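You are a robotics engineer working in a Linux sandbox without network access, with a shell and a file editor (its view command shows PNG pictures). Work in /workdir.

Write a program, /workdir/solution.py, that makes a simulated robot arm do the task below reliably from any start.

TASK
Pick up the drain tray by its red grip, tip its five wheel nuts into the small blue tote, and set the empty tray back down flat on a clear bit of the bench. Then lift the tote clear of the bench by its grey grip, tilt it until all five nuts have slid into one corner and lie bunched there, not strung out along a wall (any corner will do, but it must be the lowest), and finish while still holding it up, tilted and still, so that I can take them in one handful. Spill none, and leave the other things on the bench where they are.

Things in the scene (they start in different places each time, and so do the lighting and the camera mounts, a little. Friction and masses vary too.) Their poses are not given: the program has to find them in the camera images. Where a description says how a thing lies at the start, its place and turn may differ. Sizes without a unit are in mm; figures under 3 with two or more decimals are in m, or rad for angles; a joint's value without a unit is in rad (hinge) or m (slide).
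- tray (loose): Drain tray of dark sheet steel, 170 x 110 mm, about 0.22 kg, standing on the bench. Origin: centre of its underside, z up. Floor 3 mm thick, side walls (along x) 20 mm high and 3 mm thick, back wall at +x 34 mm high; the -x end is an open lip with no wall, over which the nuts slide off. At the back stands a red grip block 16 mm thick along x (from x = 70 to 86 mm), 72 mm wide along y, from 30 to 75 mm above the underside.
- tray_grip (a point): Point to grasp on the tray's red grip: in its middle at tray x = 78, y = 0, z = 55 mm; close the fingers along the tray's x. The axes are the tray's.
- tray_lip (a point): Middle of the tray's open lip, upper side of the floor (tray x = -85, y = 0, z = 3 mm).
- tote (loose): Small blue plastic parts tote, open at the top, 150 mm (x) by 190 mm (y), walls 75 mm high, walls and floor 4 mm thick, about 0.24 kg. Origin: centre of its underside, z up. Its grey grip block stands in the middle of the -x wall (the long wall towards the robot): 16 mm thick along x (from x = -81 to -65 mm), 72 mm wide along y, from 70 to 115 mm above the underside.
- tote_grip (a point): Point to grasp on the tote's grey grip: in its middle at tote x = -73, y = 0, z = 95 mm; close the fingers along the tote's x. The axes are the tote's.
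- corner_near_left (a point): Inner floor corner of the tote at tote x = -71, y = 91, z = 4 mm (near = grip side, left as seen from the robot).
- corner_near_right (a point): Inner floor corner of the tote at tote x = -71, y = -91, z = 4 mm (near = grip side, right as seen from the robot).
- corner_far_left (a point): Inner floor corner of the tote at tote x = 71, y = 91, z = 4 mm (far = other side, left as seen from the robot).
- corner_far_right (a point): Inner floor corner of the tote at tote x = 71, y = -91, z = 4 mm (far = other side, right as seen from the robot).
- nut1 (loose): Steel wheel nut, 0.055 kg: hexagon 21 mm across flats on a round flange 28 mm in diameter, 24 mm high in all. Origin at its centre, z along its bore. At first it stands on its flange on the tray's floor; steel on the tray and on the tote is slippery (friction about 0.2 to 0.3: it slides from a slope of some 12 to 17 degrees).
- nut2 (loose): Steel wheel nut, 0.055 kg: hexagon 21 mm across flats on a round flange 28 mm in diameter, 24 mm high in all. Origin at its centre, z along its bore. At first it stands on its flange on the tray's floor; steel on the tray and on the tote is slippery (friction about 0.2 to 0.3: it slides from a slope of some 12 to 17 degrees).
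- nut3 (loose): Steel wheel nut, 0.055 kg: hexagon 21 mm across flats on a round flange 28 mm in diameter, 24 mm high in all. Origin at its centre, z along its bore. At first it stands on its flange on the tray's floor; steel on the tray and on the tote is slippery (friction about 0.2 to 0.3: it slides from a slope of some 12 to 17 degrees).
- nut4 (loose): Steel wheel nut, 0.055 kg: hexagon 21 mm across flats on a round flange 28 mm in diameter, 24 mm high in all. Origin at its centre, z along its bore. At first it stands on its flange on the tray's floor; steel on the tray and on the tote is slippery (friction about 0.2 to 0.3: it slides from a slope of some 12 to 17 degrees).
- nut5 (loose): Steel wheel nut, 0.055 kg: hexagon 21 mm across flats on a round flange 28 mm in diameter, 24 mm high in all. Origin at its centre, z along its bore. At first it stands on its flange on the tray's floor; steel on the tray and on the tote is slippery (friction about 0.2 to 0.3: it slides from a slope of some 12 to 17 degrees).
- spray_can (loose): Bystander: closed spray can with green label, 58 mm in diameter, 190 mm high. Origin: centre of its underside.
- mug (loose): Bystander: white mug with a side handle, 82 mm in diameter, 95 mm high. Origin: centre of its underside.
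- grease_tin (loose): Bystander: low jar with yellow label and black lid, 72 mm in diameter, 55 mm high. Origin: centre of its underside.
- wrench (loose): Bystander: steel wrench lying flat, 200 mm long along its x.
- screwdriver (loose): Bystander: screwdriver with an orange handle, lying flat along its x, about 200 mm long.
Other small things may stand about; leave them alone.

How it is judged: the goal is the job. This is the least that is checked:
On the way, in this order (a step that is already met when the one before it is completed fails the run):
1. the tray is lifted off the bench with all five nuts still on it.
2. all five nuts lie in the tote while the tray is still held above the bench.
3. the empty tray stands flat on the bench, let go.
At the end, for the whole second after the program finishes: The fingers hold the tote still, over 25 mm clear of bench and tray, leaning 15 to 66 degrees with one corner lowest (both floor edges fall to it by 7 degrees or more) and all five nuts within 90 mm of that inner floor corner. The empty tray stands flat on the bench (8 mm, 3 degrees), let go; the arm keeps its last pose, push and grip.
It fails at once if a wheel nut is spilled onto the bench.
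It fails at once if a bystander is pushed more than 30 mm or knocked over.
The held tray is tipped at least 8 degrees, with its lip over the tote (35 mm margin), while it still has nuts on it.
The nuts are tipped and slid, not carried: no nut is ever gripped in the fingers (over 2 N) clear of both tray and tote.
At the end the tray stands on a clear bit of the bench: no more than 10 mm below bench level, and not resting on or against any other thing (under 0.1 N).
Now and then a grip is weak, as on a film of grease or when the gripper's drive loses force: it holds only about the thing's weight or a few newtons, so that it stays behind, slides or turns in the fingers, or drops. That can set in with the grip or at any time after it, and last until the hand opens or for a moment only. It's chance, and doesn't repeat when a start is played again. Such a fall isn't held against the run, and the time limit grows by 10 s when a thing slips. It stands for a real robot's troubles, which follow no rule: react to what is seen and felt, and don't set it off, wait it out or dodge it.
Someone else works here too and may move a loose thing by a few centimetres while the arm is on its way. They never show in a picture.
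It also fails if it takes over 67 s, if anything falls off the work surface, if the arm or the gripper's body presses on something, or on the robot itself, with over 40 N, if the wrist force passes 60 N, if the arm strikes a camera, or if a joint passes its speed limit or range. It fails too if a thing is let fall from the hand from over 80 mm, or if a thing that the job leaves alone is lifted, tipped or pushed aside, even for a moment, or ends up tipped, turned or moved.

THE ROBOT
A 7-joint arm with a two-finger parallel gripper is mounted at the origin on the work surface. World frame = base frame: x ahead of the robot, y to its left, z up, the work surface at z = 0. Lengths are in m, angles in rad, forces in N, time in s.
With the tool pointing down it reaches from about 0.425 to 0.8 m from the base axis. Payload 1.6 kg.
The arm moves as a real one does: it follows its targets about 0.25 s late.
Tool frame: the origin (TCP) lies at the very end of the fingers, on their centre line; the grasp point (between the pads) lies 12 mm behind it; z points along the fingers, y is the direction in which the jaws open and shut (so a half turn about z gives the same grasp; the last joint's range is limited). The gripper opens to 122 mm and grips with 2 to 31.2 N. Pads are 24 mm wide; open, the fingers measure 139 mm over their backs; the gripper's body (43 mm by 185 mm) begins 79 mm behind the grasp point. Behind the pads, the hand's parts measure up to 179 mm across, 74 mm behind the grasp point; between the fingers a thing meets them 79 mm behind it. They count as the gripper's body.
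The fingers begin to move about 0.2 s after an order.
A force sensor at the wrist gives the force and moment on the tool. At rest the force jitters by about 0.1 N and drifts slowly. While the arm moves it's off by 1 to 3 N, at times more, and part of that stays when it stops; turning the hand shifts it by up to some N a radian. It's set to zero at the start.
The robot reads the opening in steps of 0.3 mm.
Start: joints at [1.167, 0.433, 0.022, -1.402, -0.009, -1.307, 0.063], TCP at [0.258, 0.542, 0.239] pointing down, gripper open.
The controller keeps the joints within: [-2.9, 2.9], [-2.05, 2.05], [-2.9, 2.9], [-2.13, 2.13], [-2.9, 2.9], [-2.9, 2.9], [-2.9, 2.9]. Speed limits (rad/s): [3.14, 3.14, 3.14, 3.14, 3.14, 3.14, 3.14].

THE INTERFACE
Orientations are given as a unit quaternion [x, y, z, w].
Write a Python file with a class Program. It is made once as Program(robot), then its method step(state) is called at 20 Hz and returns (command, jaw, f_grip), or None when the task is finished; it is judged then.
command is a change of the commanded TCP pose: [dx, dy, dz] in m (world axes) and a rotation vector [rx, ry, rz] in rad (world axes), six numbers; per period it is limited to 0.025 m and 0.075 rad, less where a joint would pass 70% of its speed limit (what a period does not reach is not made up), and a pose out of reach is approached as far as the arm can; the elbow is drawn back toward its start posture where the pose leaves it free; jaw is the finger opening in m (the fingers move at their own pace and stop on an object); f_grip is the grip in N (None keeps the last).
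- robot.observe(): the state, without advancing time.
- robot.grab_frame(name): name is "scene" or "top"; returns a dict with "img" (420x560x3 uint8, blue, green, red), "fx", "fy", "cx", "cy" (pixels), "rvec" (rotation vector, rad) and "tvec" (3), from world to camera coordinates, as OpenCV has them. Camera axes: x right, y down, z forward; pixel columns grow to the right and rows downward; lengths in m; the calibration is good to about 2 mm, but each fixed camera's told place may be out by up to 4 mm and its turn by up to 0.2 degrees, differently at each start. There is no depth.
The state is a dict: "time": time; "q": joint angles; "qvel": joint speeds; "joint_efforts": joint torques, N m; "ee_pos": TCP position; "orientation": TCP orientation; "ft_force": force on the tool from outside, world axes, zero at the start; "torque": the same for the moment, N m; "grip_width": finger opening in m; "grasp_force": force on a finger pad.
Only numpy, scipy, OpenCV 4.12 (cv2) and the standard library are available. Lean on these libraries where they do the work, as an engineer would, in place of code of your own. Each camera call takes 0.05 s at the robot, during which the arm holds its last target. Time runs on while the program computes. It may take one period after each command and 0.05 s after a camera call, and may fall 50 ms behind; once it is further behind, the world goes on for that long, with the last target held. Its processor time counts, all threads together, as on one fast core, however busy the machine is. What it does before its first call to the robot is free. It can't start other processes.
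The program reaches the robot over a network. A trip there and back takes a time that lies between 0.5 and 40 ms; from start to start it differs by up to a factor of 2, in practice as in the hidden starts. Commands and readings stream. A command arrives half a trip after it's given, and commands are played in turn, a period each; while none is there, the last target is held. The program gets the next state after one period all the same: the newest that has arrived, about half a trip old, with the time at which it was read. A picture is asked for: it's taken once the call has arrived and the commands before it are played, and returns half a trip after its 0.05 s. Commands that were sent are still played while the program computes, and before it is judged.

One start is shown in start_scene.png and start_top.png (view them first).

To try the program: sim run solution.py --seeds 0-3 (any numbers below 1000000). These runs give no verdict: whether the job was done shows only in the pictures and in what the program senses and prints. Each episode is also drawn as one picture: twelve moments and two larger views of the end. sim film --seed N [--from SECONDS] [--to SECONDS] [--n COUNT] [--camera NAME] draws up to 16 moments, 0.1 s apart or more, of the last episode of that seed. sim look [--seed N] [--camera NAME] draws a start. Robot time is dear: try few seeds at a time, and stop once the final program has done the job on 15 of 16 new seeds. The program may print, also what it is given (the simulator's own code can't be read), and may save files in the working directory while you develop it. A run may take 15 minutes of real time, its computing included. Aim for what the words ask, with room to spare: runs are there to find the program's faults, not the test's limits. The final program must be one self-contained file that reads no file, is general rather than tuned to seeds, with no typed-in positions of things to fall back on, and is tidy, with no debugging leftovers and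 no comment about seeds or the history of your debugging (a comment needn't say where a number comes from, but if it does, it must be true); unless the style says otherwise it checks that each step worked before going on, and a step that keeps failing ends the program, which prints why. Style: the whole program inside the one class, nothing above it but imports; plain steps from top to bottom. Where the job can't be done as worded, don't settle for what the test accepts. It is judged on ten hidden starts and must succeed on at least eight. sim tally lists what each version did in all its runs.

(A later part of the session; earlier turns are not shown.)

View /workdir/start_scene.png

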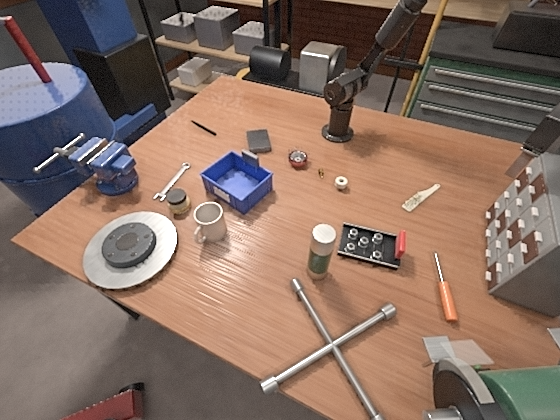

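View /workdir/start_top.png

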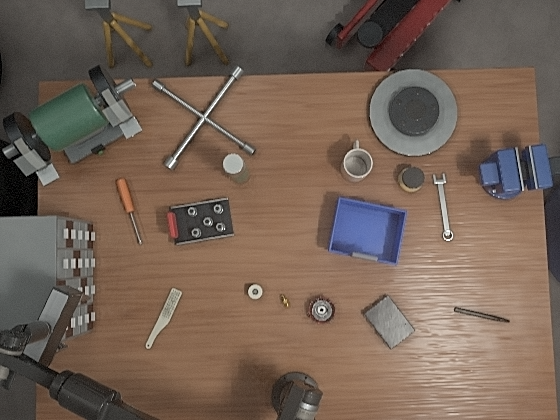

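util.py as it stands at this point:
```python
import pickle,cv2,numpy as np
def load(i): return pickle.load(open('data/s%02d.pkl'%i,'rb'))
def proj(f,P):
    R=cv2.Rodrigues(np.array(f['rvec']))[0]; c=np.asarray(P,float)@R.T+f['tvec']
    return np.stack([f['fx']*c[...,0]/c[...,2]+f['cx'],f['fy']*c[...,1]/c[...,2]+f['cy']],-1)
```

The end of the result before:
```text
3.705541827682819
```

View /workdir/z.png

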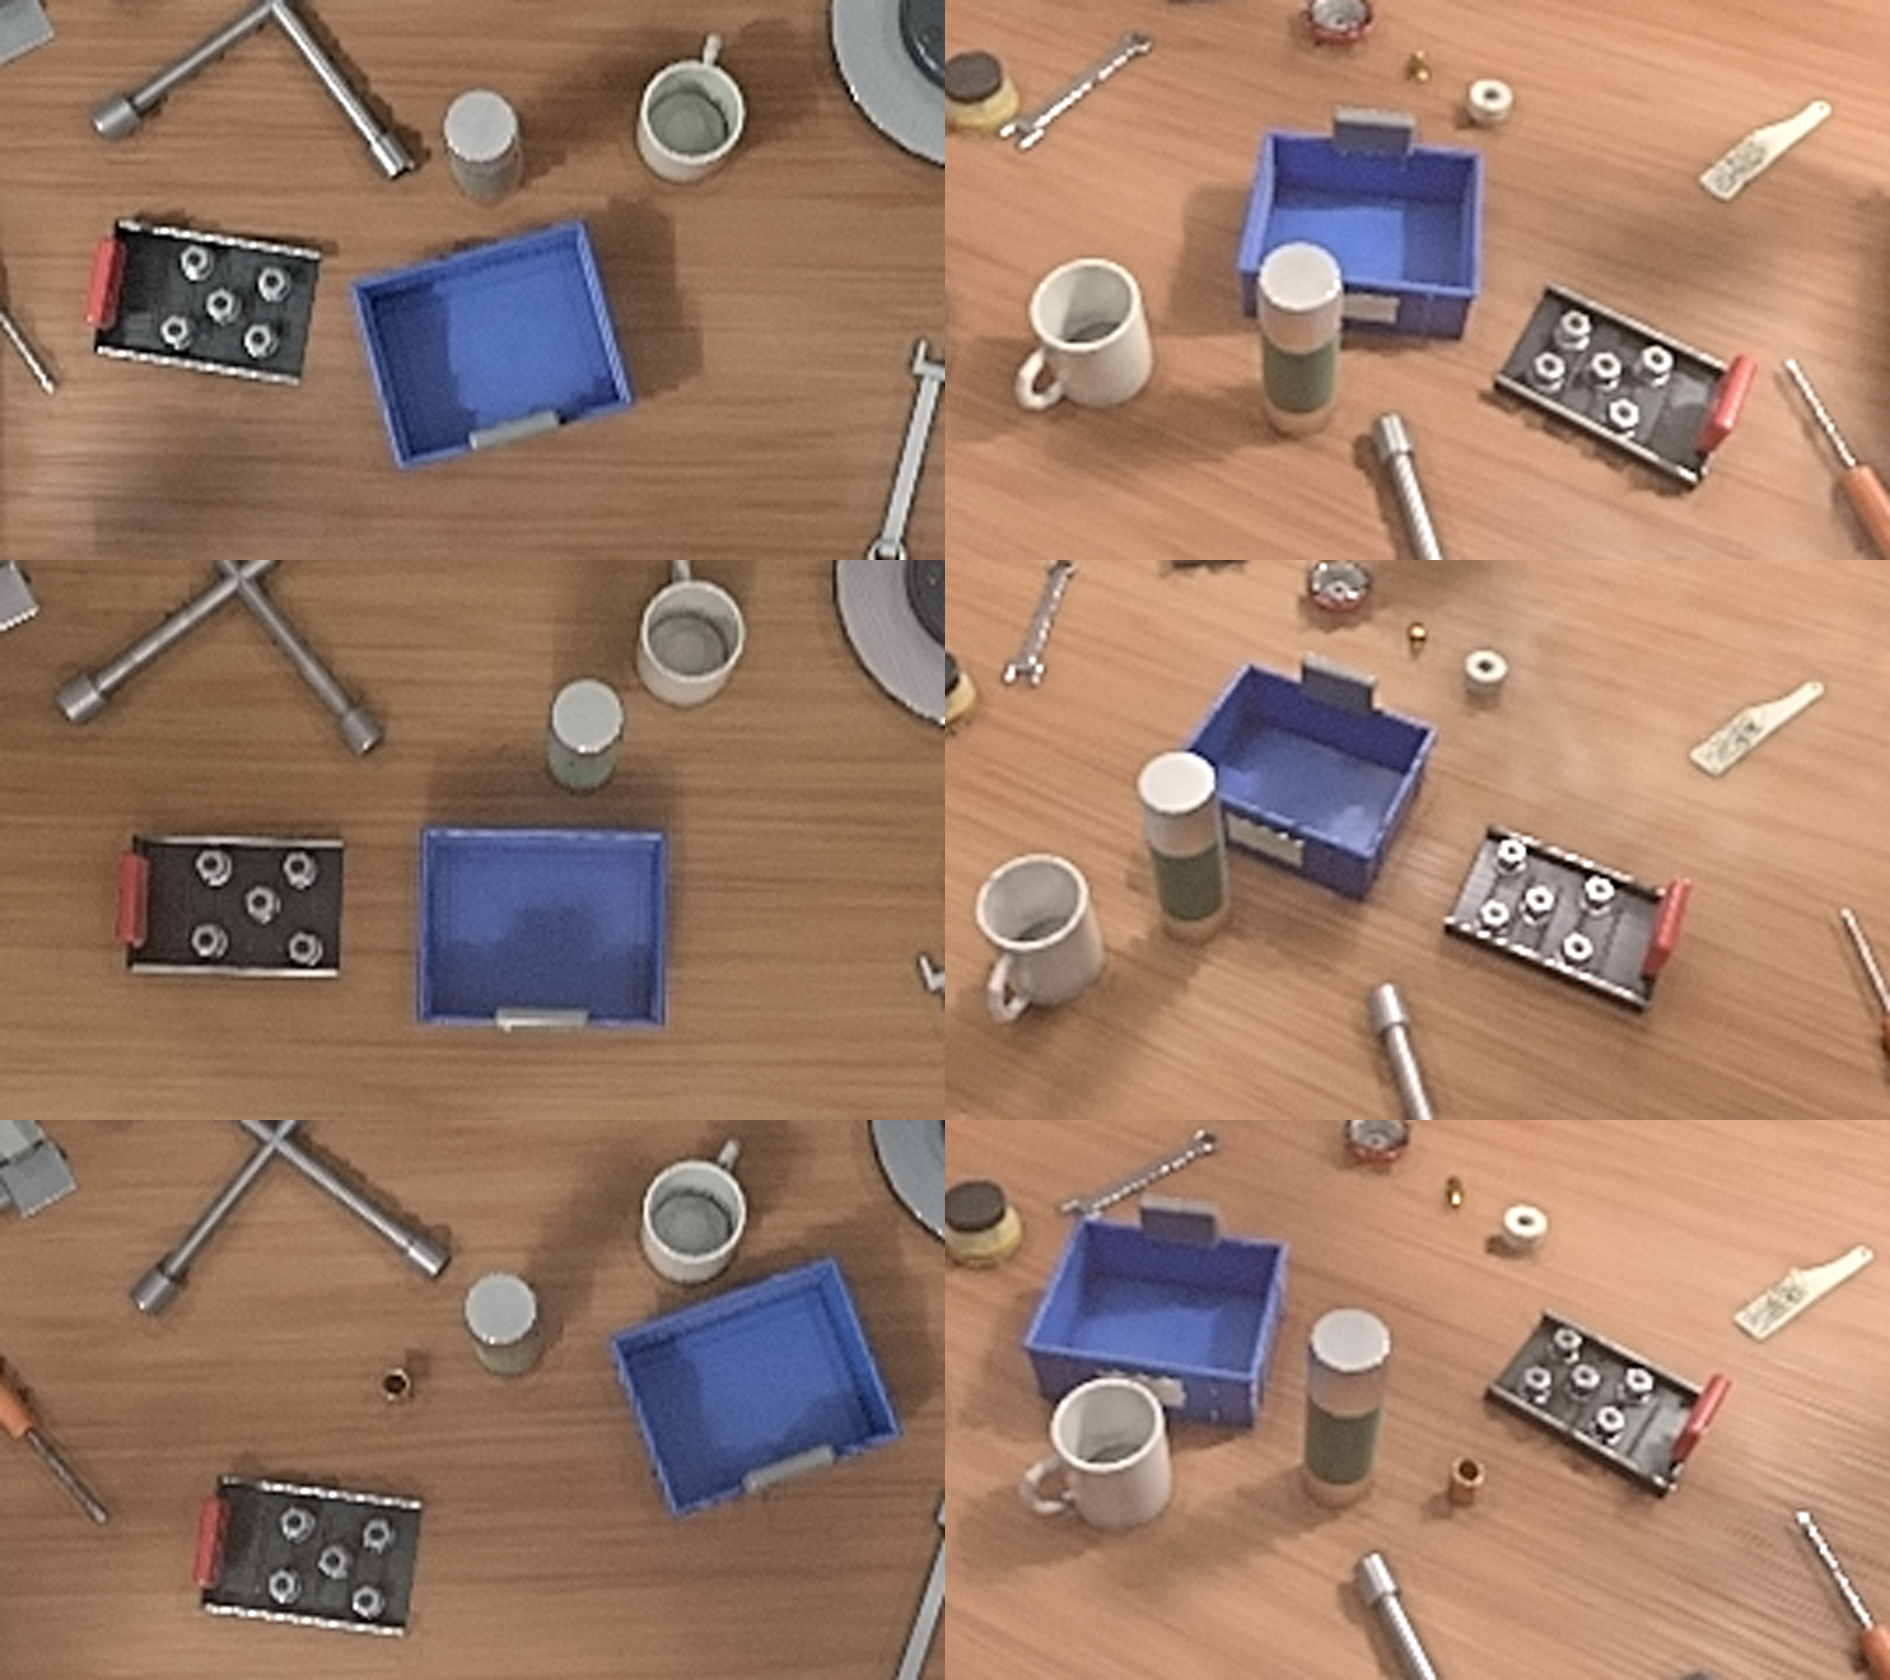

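```bash
cd /workdir; cat > col.py <<'E'
from util import *
import matplotlib
E
python3 -c "import matplotlib; print(matplotlib.__version__)"; python3 -c "
from util import *
rows=[]
for i in (1,5,7,10):
  d=load(i);row=[]
  for n in('top','scene'):
    im=d[n]['img']; f=cv2.GaussianBlur(im,(0,0),0.7).astype(np.float32)+6
    b,g,r=np.log(f).transpose(2,0,1)
    u=r-g; v=g-b
    X,Y=np.meshgrid(np.arange(.35,.8,.01),np.arange(-.45,.45,.01))
    p=proj(d[n],np.stack([X,Y,0*X],-1)).reshape(-1,2).astype(int)
    U=u[p[:,1],p[:,0]];V=v[p[:,1],p[:,0]]
    print(i,n,np.percentile(U,[15,25,50,75,99]).round(2),np.percentile(V,[15,25,50,75,99]).round(2))
    for m in(u-np.median(U),v-np.median(V)):
      row.append(cv2.applyColorMap(np.clip(128+m*300,0,255).astype(np.uint8),cv2.COLORMAP_JET)[80:400,50:530])
  rows.append(np.hstack(row))
cv2.imwrite('z.png',np.vstack(rows))
"
```

View /workdir/z.png

```text
1 top [-0.02  0.14  0.25  0.27  0.34] [0.   0.1  0.24 0.26 0.32]
1 scene [0.05 0.12 0.27 0.3  0.35] [0.02 0.08 0.22 0.25 0.3 ]
5 top [0.01 0.16 0.22 0.24 0.28] [-0.01  0.12  0.23  0.24  0.28]
5 scene [0.03 0.08 0.24 0.26 0.37] [-0.03  0.02  0.19  0.21  0.3 ]
7 top [-0.02  0.15  0.22  0.23  0.3 ] [0.02 0.12 0.2  0.21 0.25]
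7 scene [0.03 0.08 0.27 0.28 0.36] [0.01 0.06 0.21 0.22 0.25]
10 top [0.02 0.18 0.26 0.27 0.3 ] [0.02 0.13 0.23 0.24 0.27]
10 scene [0.06 0.13 0.26 0.29 0.35] [0.01 0.06 0.2  0.23 0.3 ]
Traceback (most recent call last):
  File "<string>", line 1, in <module>
    import matplotlib; print(matplotlib.__version__)
    ^^^^^^^^^^^^^^^^^
ModuleNotFoundError: No module named 'matplotlib'
```

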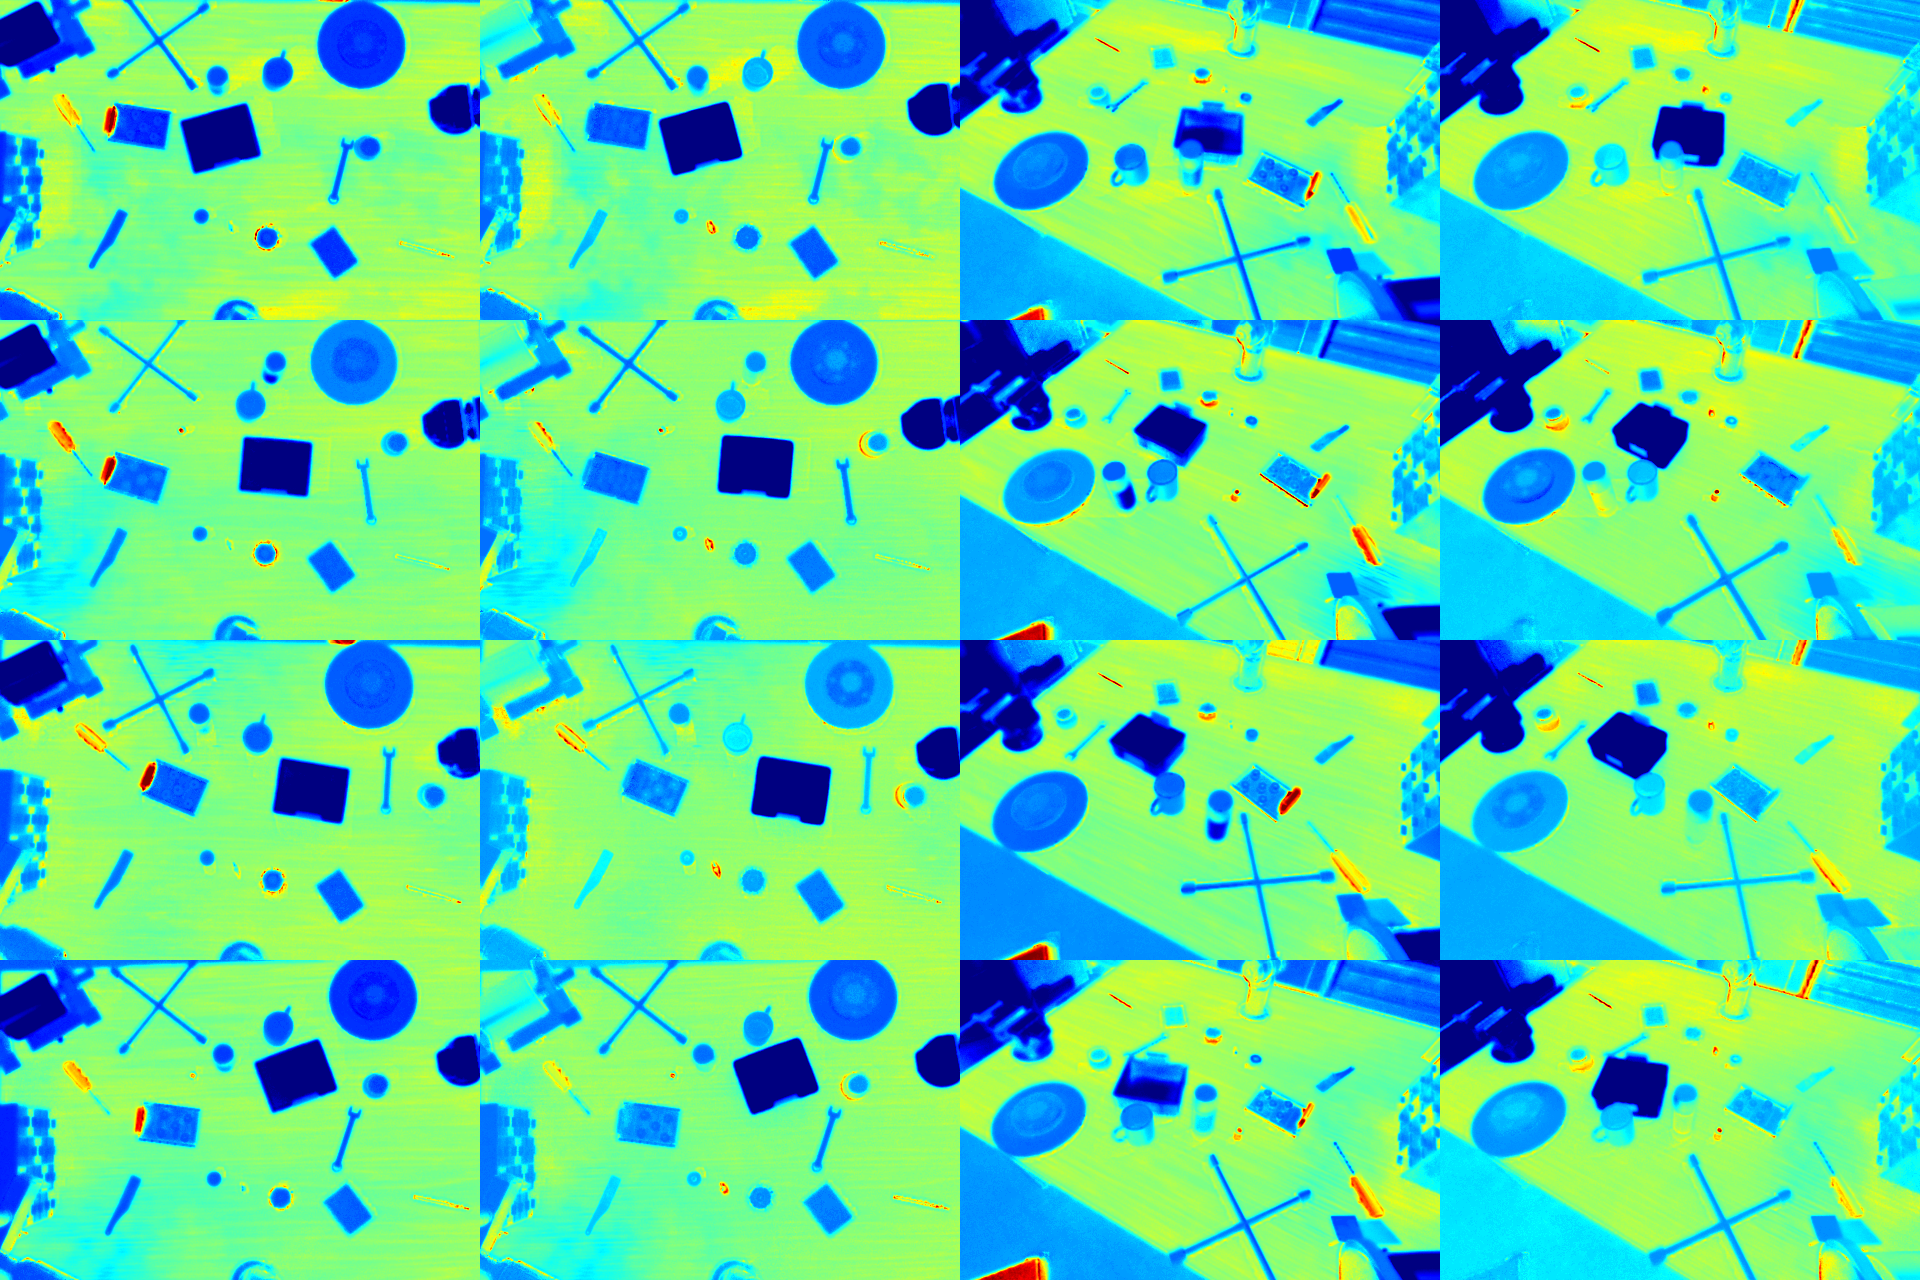

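```bash
cd /workdir; cat > per.py <<'E'
import itertools
import cv2
import numpy as np
from scipy.optimize import least_squares
from scipy.spatial.transform import Rotation

class Program:
    def __init__(self):
        box, grid, ring = self.box, self.grid, self.ring
        self.models = {
            "tray": dict(
                anchor=("red", (.078, 0, .066)), yaws=np.radians(np.arange(0, 360, 8)),
                marks=[("red", 1, grid(.078, np.linspace(-.028, .028, 5), .066)),
                       ("grey", 1, grid(np.linspace(-.075, .055, 6), np.linspace(-.045, .045, 3), .01)),
                       ("grey", -1, np.vstack([grid(np.linspace(-.075, .055, 5), (-.072, .072), .01), grid(-.1, (-.04, 0, .04), 0)]))],
                parts=[("grey", box(-.085, .085, -.055, .055, 0, .02)), ("red", box(.07, .086, -.036, .036, .03, .075))]),
            "tote": dict(
                anchor=("blue", (0, 0, .075)), yaws=np.radians(np.arange(-88, 90, 8)),
                marks=[("blue", 1, grid(np.linspace(-.058, .066, 5), np.linspace(-.086, .086, 6), .075)),
                       ("blue", -1, np.vstack([grid((-.09, .09), np.linspace(-.086, .086, 6), .075), grid(np.linspace(-.066, .066, 5), (-.11, .11), .075)]))],
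                parts=[("blue", box(-.075, .075, -.095, .095, 0, .075))]),
            "can": dict(
                anchor=("white", (0, 0, .19)), yaws=[0.],
                marks=[("white", 1, ring(.02, .19)), ("white", -.5, ring(.042, .19)), ("green", 1, grid(0, 0, np.linspace(.04, .1, 5)))]),
            "mug": dict(
                anchor=("grey", (0, 0, .095)), yaws=[0.],
                marks=[("white", 1, ring(.038, .095)), ("grey", 1, np.vstack([ring(.025, .095), ring(.025, .04)])), ("grey", -1, ring(.06, .095))]),
        }

    @staticmethod
    def grid(xs, ys, zs):
        return np.stack(np.meshgrid(xs, ys, zs, indexing="ij"), -1).reshape(-1, 3).astype(float)

    def box(self, x0, x1, y0, y1, z0, z1):
        return self.grid((x0, x1), (y0, y1), (z0, z1))

    @staticmethod
    def ring(radius, z):
        a = np.linspace(0, 2 * np.pi, 12, endpoint=False)
        return np.c_[radius * np.cos(a), radius * np.sin(a), np.full(12, z)]

    @staticmethod
    def pose(xyz=(0, 0, 0), rotvec=(0, 0, 0)):
        T = np.eye(4)
        T[:3, :3] = cv2.Rodrigues(np.array(rotvec, float))[0]
        T[:3, 3] = xyz
        return T

    @staticmethod
    def apply(T, points):
        return np.asarray(points) @ T[:3, :3].T + T[:3, 3]

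    def project(self, view, points):
        c = np.asarray(points) @ view["P"][:, :3].T + view["P"][:, 3]
        return c[..., :2] / c[..., 2:]

    @staticmethod
    def sample(image, pixels):
        flat = pixels.reshape(-1, 2)
        return ndi.map_coordinates(image, flat.T[::-1], order=1).reshape(pixels.shape[:-1])

    def view(self, frame):
        K = np.array([[frame["fx"], 0, frame["cx"]], [0, frame["fy"], frame["cy"]], [0, 0, 1]])
        view = {"P": K @ self.pose(frame["tvec"], frame["rvec"])[:3]}
        b, g, r = cv2.split(cv2.log(cv2.GaussianBlur(frame["img"].astype(np.float32), (0, 0), .7) + 12))
        warm, rosy, light = r - b, r - 2 * g + b, g
        bench = self.project(view, self.grid(np.arange(.3, .7, .02), np.arange(-.45, .45, .02), 0))
        warm0, rosy0, light0 = (float(np.median(self.sample(m, bench))) for m in (warm, rosy, light))
        ramp = lambda m, lo, hi: np.clip((m - lo) / (hi - lo), 0, 1)
        view["blue"] = ramp(warm, -.05, -.4)
        view["red"] = ramp(rosy - rosy0, .08, .3) * ramp(warm, .1, .25)
        view["green"] = ramp(rosy, -.08, -.2) * ramp(warm, .4, .25) * (1 - view["blue"])
        view["grey"] = ramp(warm, .8 * warm0, .3 * warm0) * ramp(warm, -.35, -.15)
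        view["white"] = view["grey"] * ramp(light - light0, -.1, .15)
        view["wood"] = ramp(np.abs(warm - warm0), .25, .15) * ramp(np.abs(rosy - rosy0), .15, .08)
        return view

    def search(self, views, name, near=None):
        model = self.models[name]
        colour, anchor = model["anchor"]
        if near is None:
            spots = self.grid(np.arange(.35, .92, .008), np.arange(-.5, .52, .008), anchor[2])
        else:
            span = np.arange(-.072, .073, .008)
            spots = self.grid(span, span, 0) + self.apply(near, anchor)
        seen = np.array([self.sample(v[colour], self.project(v, spots)) > .5 for v in views])
        spots = spots[seen.all(0) if near is None else seen.any(0)]
        best, best_score = None, -np.inf
        for yaw in model["yaws"] if len(spots) else []:
            T = self.pose(rotvec=(0, 0, yaw))
            origins = spots - self.apply(T, anchor)
            score = sum(weight * self.sample(v[c], self.project(v, origins[:, None] + self.apply(T, pts))).mean(1)
                        for c, weight, pts in model["marks"] for v in views) / len(views)
            if score.max() > best_score:
                best, best_score = self.pose(origins[score.argmax()], (0, 0, yaw)), score.max()
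        return best, best_score

    def refine(self, views, name, T, free=(0, 1, 5), reaches=(6, 4, 3, 3)):
        free = list(free)
        for reach in reaches:
            steps = np.arange(-reach, reach + .1, .5)
            rows, offsets, weights, total = [], [], [], 0
            for view, (colour, corners) in itertools.product(views, self.models[name]["parts"]):
                px = self.project(view, self.apply(T, corners))
                hull = cv2.convexHull(px.astype(np.float32), returnPoints=False)[:, 0]
                points, normals = [], []
                for i, j in zip(hull, np.roll(hull, -1)):
                    edge = px[j] - px[i]
                    n = int(np.hypot(*edge) / 2.5)
                    if n:
                        points.append(np.linspace(corners[i], corners[j], n + 2)[1:-1])
                        normals.append(np.tile([edge[1], -edge[0]] / np.hypot(*edge), (n, 1)))
                points, normals = np.vstack(points), np.vstack(normals)
                at = self.project(view, self.apply(T, points))
                line = at[:, None] + steps[:, None] * normals[:, None]
                inner, outer = line - 1.5 * normals[:, None], line + 1.5 * normals[:, None]
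                contrast = self.sample(view[colour], inner) - self.sample(view[colour], outer)
                strength = contrast.max(1)
                peak = np.clip(contrast - .7 * strength[:, None], 0, None) + 1e-9
                offset = peak @ steps / peak.sum(1)
                weight = (strength > .4) * (self.sample(view["wood"], at + (offset[:, None] + 3.5) * normals) > .3)
                J = np.stack([((self.project(view, self.apply(T @ self.pose(d[:3], d[3:]), points)) - at) * normals).sum(1) / 1e-4
                              for d in 1e-4 * np.eye(6)[free]], 1)
                rows.append(J[weight]); offsets.append(offset[weight]); total += len(points)
            J, offset = np.vstack(rows), np.concatenate(offsets)
            if len(offset) < 12:
                return T, 0.
            prior = np.diag(np.array([30, 30, 30, 3, 3, 3.])[free])
            A, y = np.vstack([J, prior]), np.r_[offset, np.zeros(len(free))]
            fit = least_squares(lambda d: A @ d - y, np.zeros(len(free)), lambda d: A.copy(), loss="soft_l1", f_scale=.7, x_scale="jac", ftol=1e-3)
            d = np.zeros(6); d[free] = fit.x
            T = T @ self.pose(d[:3], d[3:])
        return T, np.sum(np.abs(J @ fit.x - offset) < 2) / total
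import scipy.ndimage as ndi
E
cat > tper.py <<'E'
from util import *
from per import Program
import time
p=Program()
def yaw(T): return np.degrees(np.arctan2(T[1,0],T[0,0]))
tiles=[]
for i in range(12):
    d=load(i);t=time.process_time();V=[p.view(d[n]) for n in('top','scene')];t1=time.process_time()-t
    ims=[cv2.resize(d[n]['img'],None,fx=2,fy=2) for n in('top','scene')]
    for name in p.models:
        t=time.process_time();T,s=p.search(V,name);out='%d %s %.2f '%(i,name,s)
        if 'parts' in p.models[name]:
            T,q=p.refine(V,name,T);out+='q%.2f t%.3f '%(q,time.process_time()-t)
            for v in V:
                T1,q1=p.refine([v],name,T);out+=' | %s %.1f q%.2f'%(((T1-T)[:2,3]*1000).round(1),yaw(T1)-yaw(T),q1)
            T6,q=p.refine(V,name,T,range(6));D=np.linalg.inv(T)@T6
            out+=' 6d %s %s'%((D[:3,3]*1e3).round(1),np.degrees(cv2.Rodrigues(D[:3,:3])[0].ravel()).round(1))
            pts=[c for _,c in p.models[name]['parts']]
        else: pts=[p.ring(*((.029,.19) if name=='can' else (.041,.095)))]
        print(out,T[:2,3].round(3),round(yaw(T),1))
        for v,im in zip(V,ims):
            for c in pts:
                cv2.polylines(im,[cv2.convexHull((p.project(v,p.apply(T,c))*2+.5).round().astype(np.int32))],True,(0,255,0))
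    tiles.append(np.hstack([ims[0][230:560,260:800],ims[1][300:630,360:860]]))
print(t1)
cv2.imwrite('z.png',np.vstack([np.hstack(tiles[i:i+2]) for i in range(0,12,2)]))
E
OMP_NUM_THREADS=1 python3 tper.py
```

View /workdir/z.png

```text
0 tray 1.93 q0.74 t0.061  | [0.6 3.4] 0.3 q0.75 | [-0.3 -2.5] 0.1 q0.72 6d [-0.6 -0.8  2.5] [-1.3  0.1  0.1] [0.607 0.307] 95.4
0 tote 0.93 q0.69 t0.142  | [0.1 1.6] -0.1 q0.88 | [ 0.9 -2.6] 0.8 q0.52 6d [-0.3  3.   3.4] [ 3.4  0.3 -0.2] [ 0.565 -0.106] -7.6
0 can 0.99  [0.694 0.06 ] 0.0
0 mug 1.64  [ 0.718 -0.092] 0.0
1 tray 1.96 q0.61 t0.044  | [ 3.9 -0.5] 0.6 q0.76 | [-4.4  1.4] 0.3 q0.75 6d [-0.4 -4.3 12. ] [-5.6 -2.4 -0.8] [0.557 0.296] 81.3
1 tote 0.94 q0.70 t0.152  | [0.2 0.7] 0.1 q0.89 | [-2.2 -1. ] -0.1 q0.49 6d [-0.3 -0.4  3. ] [-0.3  0.6  0. ] [0.526 0.054] 16.1
1 can 1.00  [0.678 0.068] 0.0
1 mug 1.75  [ 0.71  -0.108] 0.0
2 tray 1.94 q0.70 t0.063  | [ 1.9 -1.1] 0.5 q0.75 | [-3.4  2. ] -0.2 q0.68 6d [-0.5 -2.4  6.7] [-5.5  0.5  0.2] [0.566 0.141] 95.1
2 tote 0.86 q0.82 t0.156  | [0.9 0.1] -0.1 q0.89 | [-3. -0.] -0.5 q0.77 6d [0.2 2.7 2.9] [ 3.8  0.1 -0.5] [ 0.484 -0.116] -7.4
2 can 1.34  [0.702 0.068] 0.0
2 mug 1.84  [ 0.702 -0.044] 0.0
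3 tray 1.96 q0.57 t0.059  | [ 2.7 -0.7] 0.4 q0.73 | [-9.3  2.6] -0.6 q0.62 6d [-1.3 -4.8 17.2] [-7.8 -0.7 -0.5] [0.446 0.303] 65.5
3 tote 0.96 q0.63 t0.165  | [0.5 0.5] -0.1 q0.88 | [-7.4 -1.7] 0.8 q0.36 6d [-0.2  1.9  7.6] [ 1.2 -0.4  0.1] [ 0.547 -0.007] -2.1
3 can 1.39  [ 0.686 -0.068] 0.0
3 mug 1.74  [ 0.742 -0.156] 0.0
4 tray 1.86 q0.61 t0.056  | [1.9 1.1] 0.2 q0.75 | [-8.  0.] -1.5 q0.56 6d [ 0.1 -4.7 -0.9] [-17.7   0.8  -0.5] [0.439 0.306] 85.6
4 tote 0.94 q0.63 t0.150  | [-0.2  0.2] 0.2 q0.89 | [ 3.2 -1.6] -1.0 q0.31 6d [-0.5  1.7  1.9] [2.6 0.4 0.2] [ 0.487 -0.141] -20.8
4 can 1.00  [0.75  0.076] 0.0
4 mug 1.49  [ 0.67  -0.084] 0.0
5 tray 1.98 q0.57 t0.044  | [ 2.7 -0.5] -0.0 q0.75 | [-6.2  0.4] 0.8 q0.63 6d [-0.1 -3.8 10.4] [-6.1 -2.3 -1. ] [0.463 0.298] 72.7
5 tote 0.86 q0.75 t0.164  | [1.3 2. ] 0.4 q0.89 | [-5.2 -3.7] -0.4 q0.66 6d [-1.1  3.8  8.5] [ 3.   2.  -0.1] [ 0.495 -0.113] -5.5
5 can 1.48  [ 0.766 -0.1  ] 0.0
5 mug 1.71  [ 0.67  -0.036] 0.0
6 tray 1.96 q0.59 t0.048  | [2.2 1.9] 0.7 q0.73 | [-7.  -0.6] -0.2 q0.69 6d [ 1.5 -2.4 12.9] [-4.9 -3.6 -0.5] [0.538 0.258] 88.8
6 tote 0.92 q0.53 t0.113  | [-0.2  0. ] 0.0 q0.80 | [ 0.5 -1.8] 0.2 q0.26 6d [ 1.6 -1.   0.4] [-0.8 -2.1  0. ] [0.525 0.003] 0.1
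6 can 1.14  [ 0.67  -0.028] 0.0
6 mug 1.66  [ 0.758 -0.116] 0.0
7 tray 1.88 q0.42 t0.043  | [ 2.8 -2.2] 0.4 q0.75 | [-10.2   5.2] 0.1 q0.59 6d [-3.4 -4.6 21.9] [-7.9  1.2  0.1] [0.502 0.21 ] 68.4
7 tote 0.84 q0.66 t0.117  | [ 2.1 -0.5] 0.2 q0.90 | [-11.4   1. ] -0.5 q0.68 6d [-1.6  3.6  8.1] [ 3.4  2.6 -0.3] [ 0.502 -0.185] -7.7
7 can 1.37  [0.694 0.132] 0.0
7 mug 1.80  [ 0.646 -0.028] 0.0
8 tray 1.85 q0.74 t0.042  | [1.7 1.1] 0.3 q0.76 | [-3. -1.] -0.4 q0.73 6d [-0.7 -2.2  6.2] [-6.5  0.6 -0.1] [0.57  0.233] 96.5
8 tote 0.45 q0.61 t0.065  | [-0.4 -1.3] -0.0 q0.88 | [2.7 2. ] 0.1 q0.32 6d [-0.4  0.9 -2.7] [ 4.   0.6 -0. ] [ 0.564 -0.082] -0.9
8 can 1.05  [ 0.694 -0.036] 0.0
8 mug 1.55  [ 0.718 -0.172] 0.0
9 tray 1.97 q0.50 t0.044  | [4.4 1.2] 0.0 q0.75 | [-8.6 -1.1] -0.5 q0.74 6d [-1.5 -3.1 19.2] [-6.2 -2.9 -1.3] [0.56  0.289] 105.1
9 tote 0.95 q0.65 t0.115  | [0.3 0.7] -0.1 q0.89 | [-6.8 -2.8] 0.5 q0.45 6d [-0.7  0.4  6.6] [-0.6  0.7  0.1] [ 0.538 -0.066] 9.7
9 can 1.34  [ 0.686 -0.044] 0.0
9 mug 1.62  [ 0.702 -0.156] 0.0
10 tray 1.87 q0.66 t0.046  | [1.8 0.1] 0.7 q0.75 | [-3.6  0.1] -0.1 q0.59 6d [ 1.7 -3.8 -1.3] [-12.3  -2.1  -0.6] [0.458 0.24 ] 80.4
10 tote 0.96 q0.63 t0.134  | [-0.3 -0.1] -0.1 q0.88 | [4.1 1.2] 0.6 q0.34 6d [-0.6 -0.5 -4.2] [ 0.8  1.  -0.2] [ 0.587 -0.133] 18.4
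10 can 0.99  [0.638 0.068] 0.0
10 mug 1.60  [ 0.726 -0.084] 0.0
11 tray 1.99 q0.75 t0.054  | [ 1.6 -0.6] 0.6 q0.75 | [-2.2  1. ] 0.3 q0.71 6d [ 0.1 -2.7  5.9] [-5.7 -0.6 -0.1] [0.521 0.232] 77.3
11 tote 0.87 q0.76 t0.155  | [1.6 0.8] -0.0 q0.88 | [-3.9 -0.7] -0.7 q0.62 6d [-1.7  4.7  5.8] [ 4.7  2.6 -0. ] [ 0.482 -0.155] -26.6
11 can 1.00  [0.718 0.084] 0.0
11 mug 1.61  [ 0.67  -0.148] 0.0
0.02075273799999966
```

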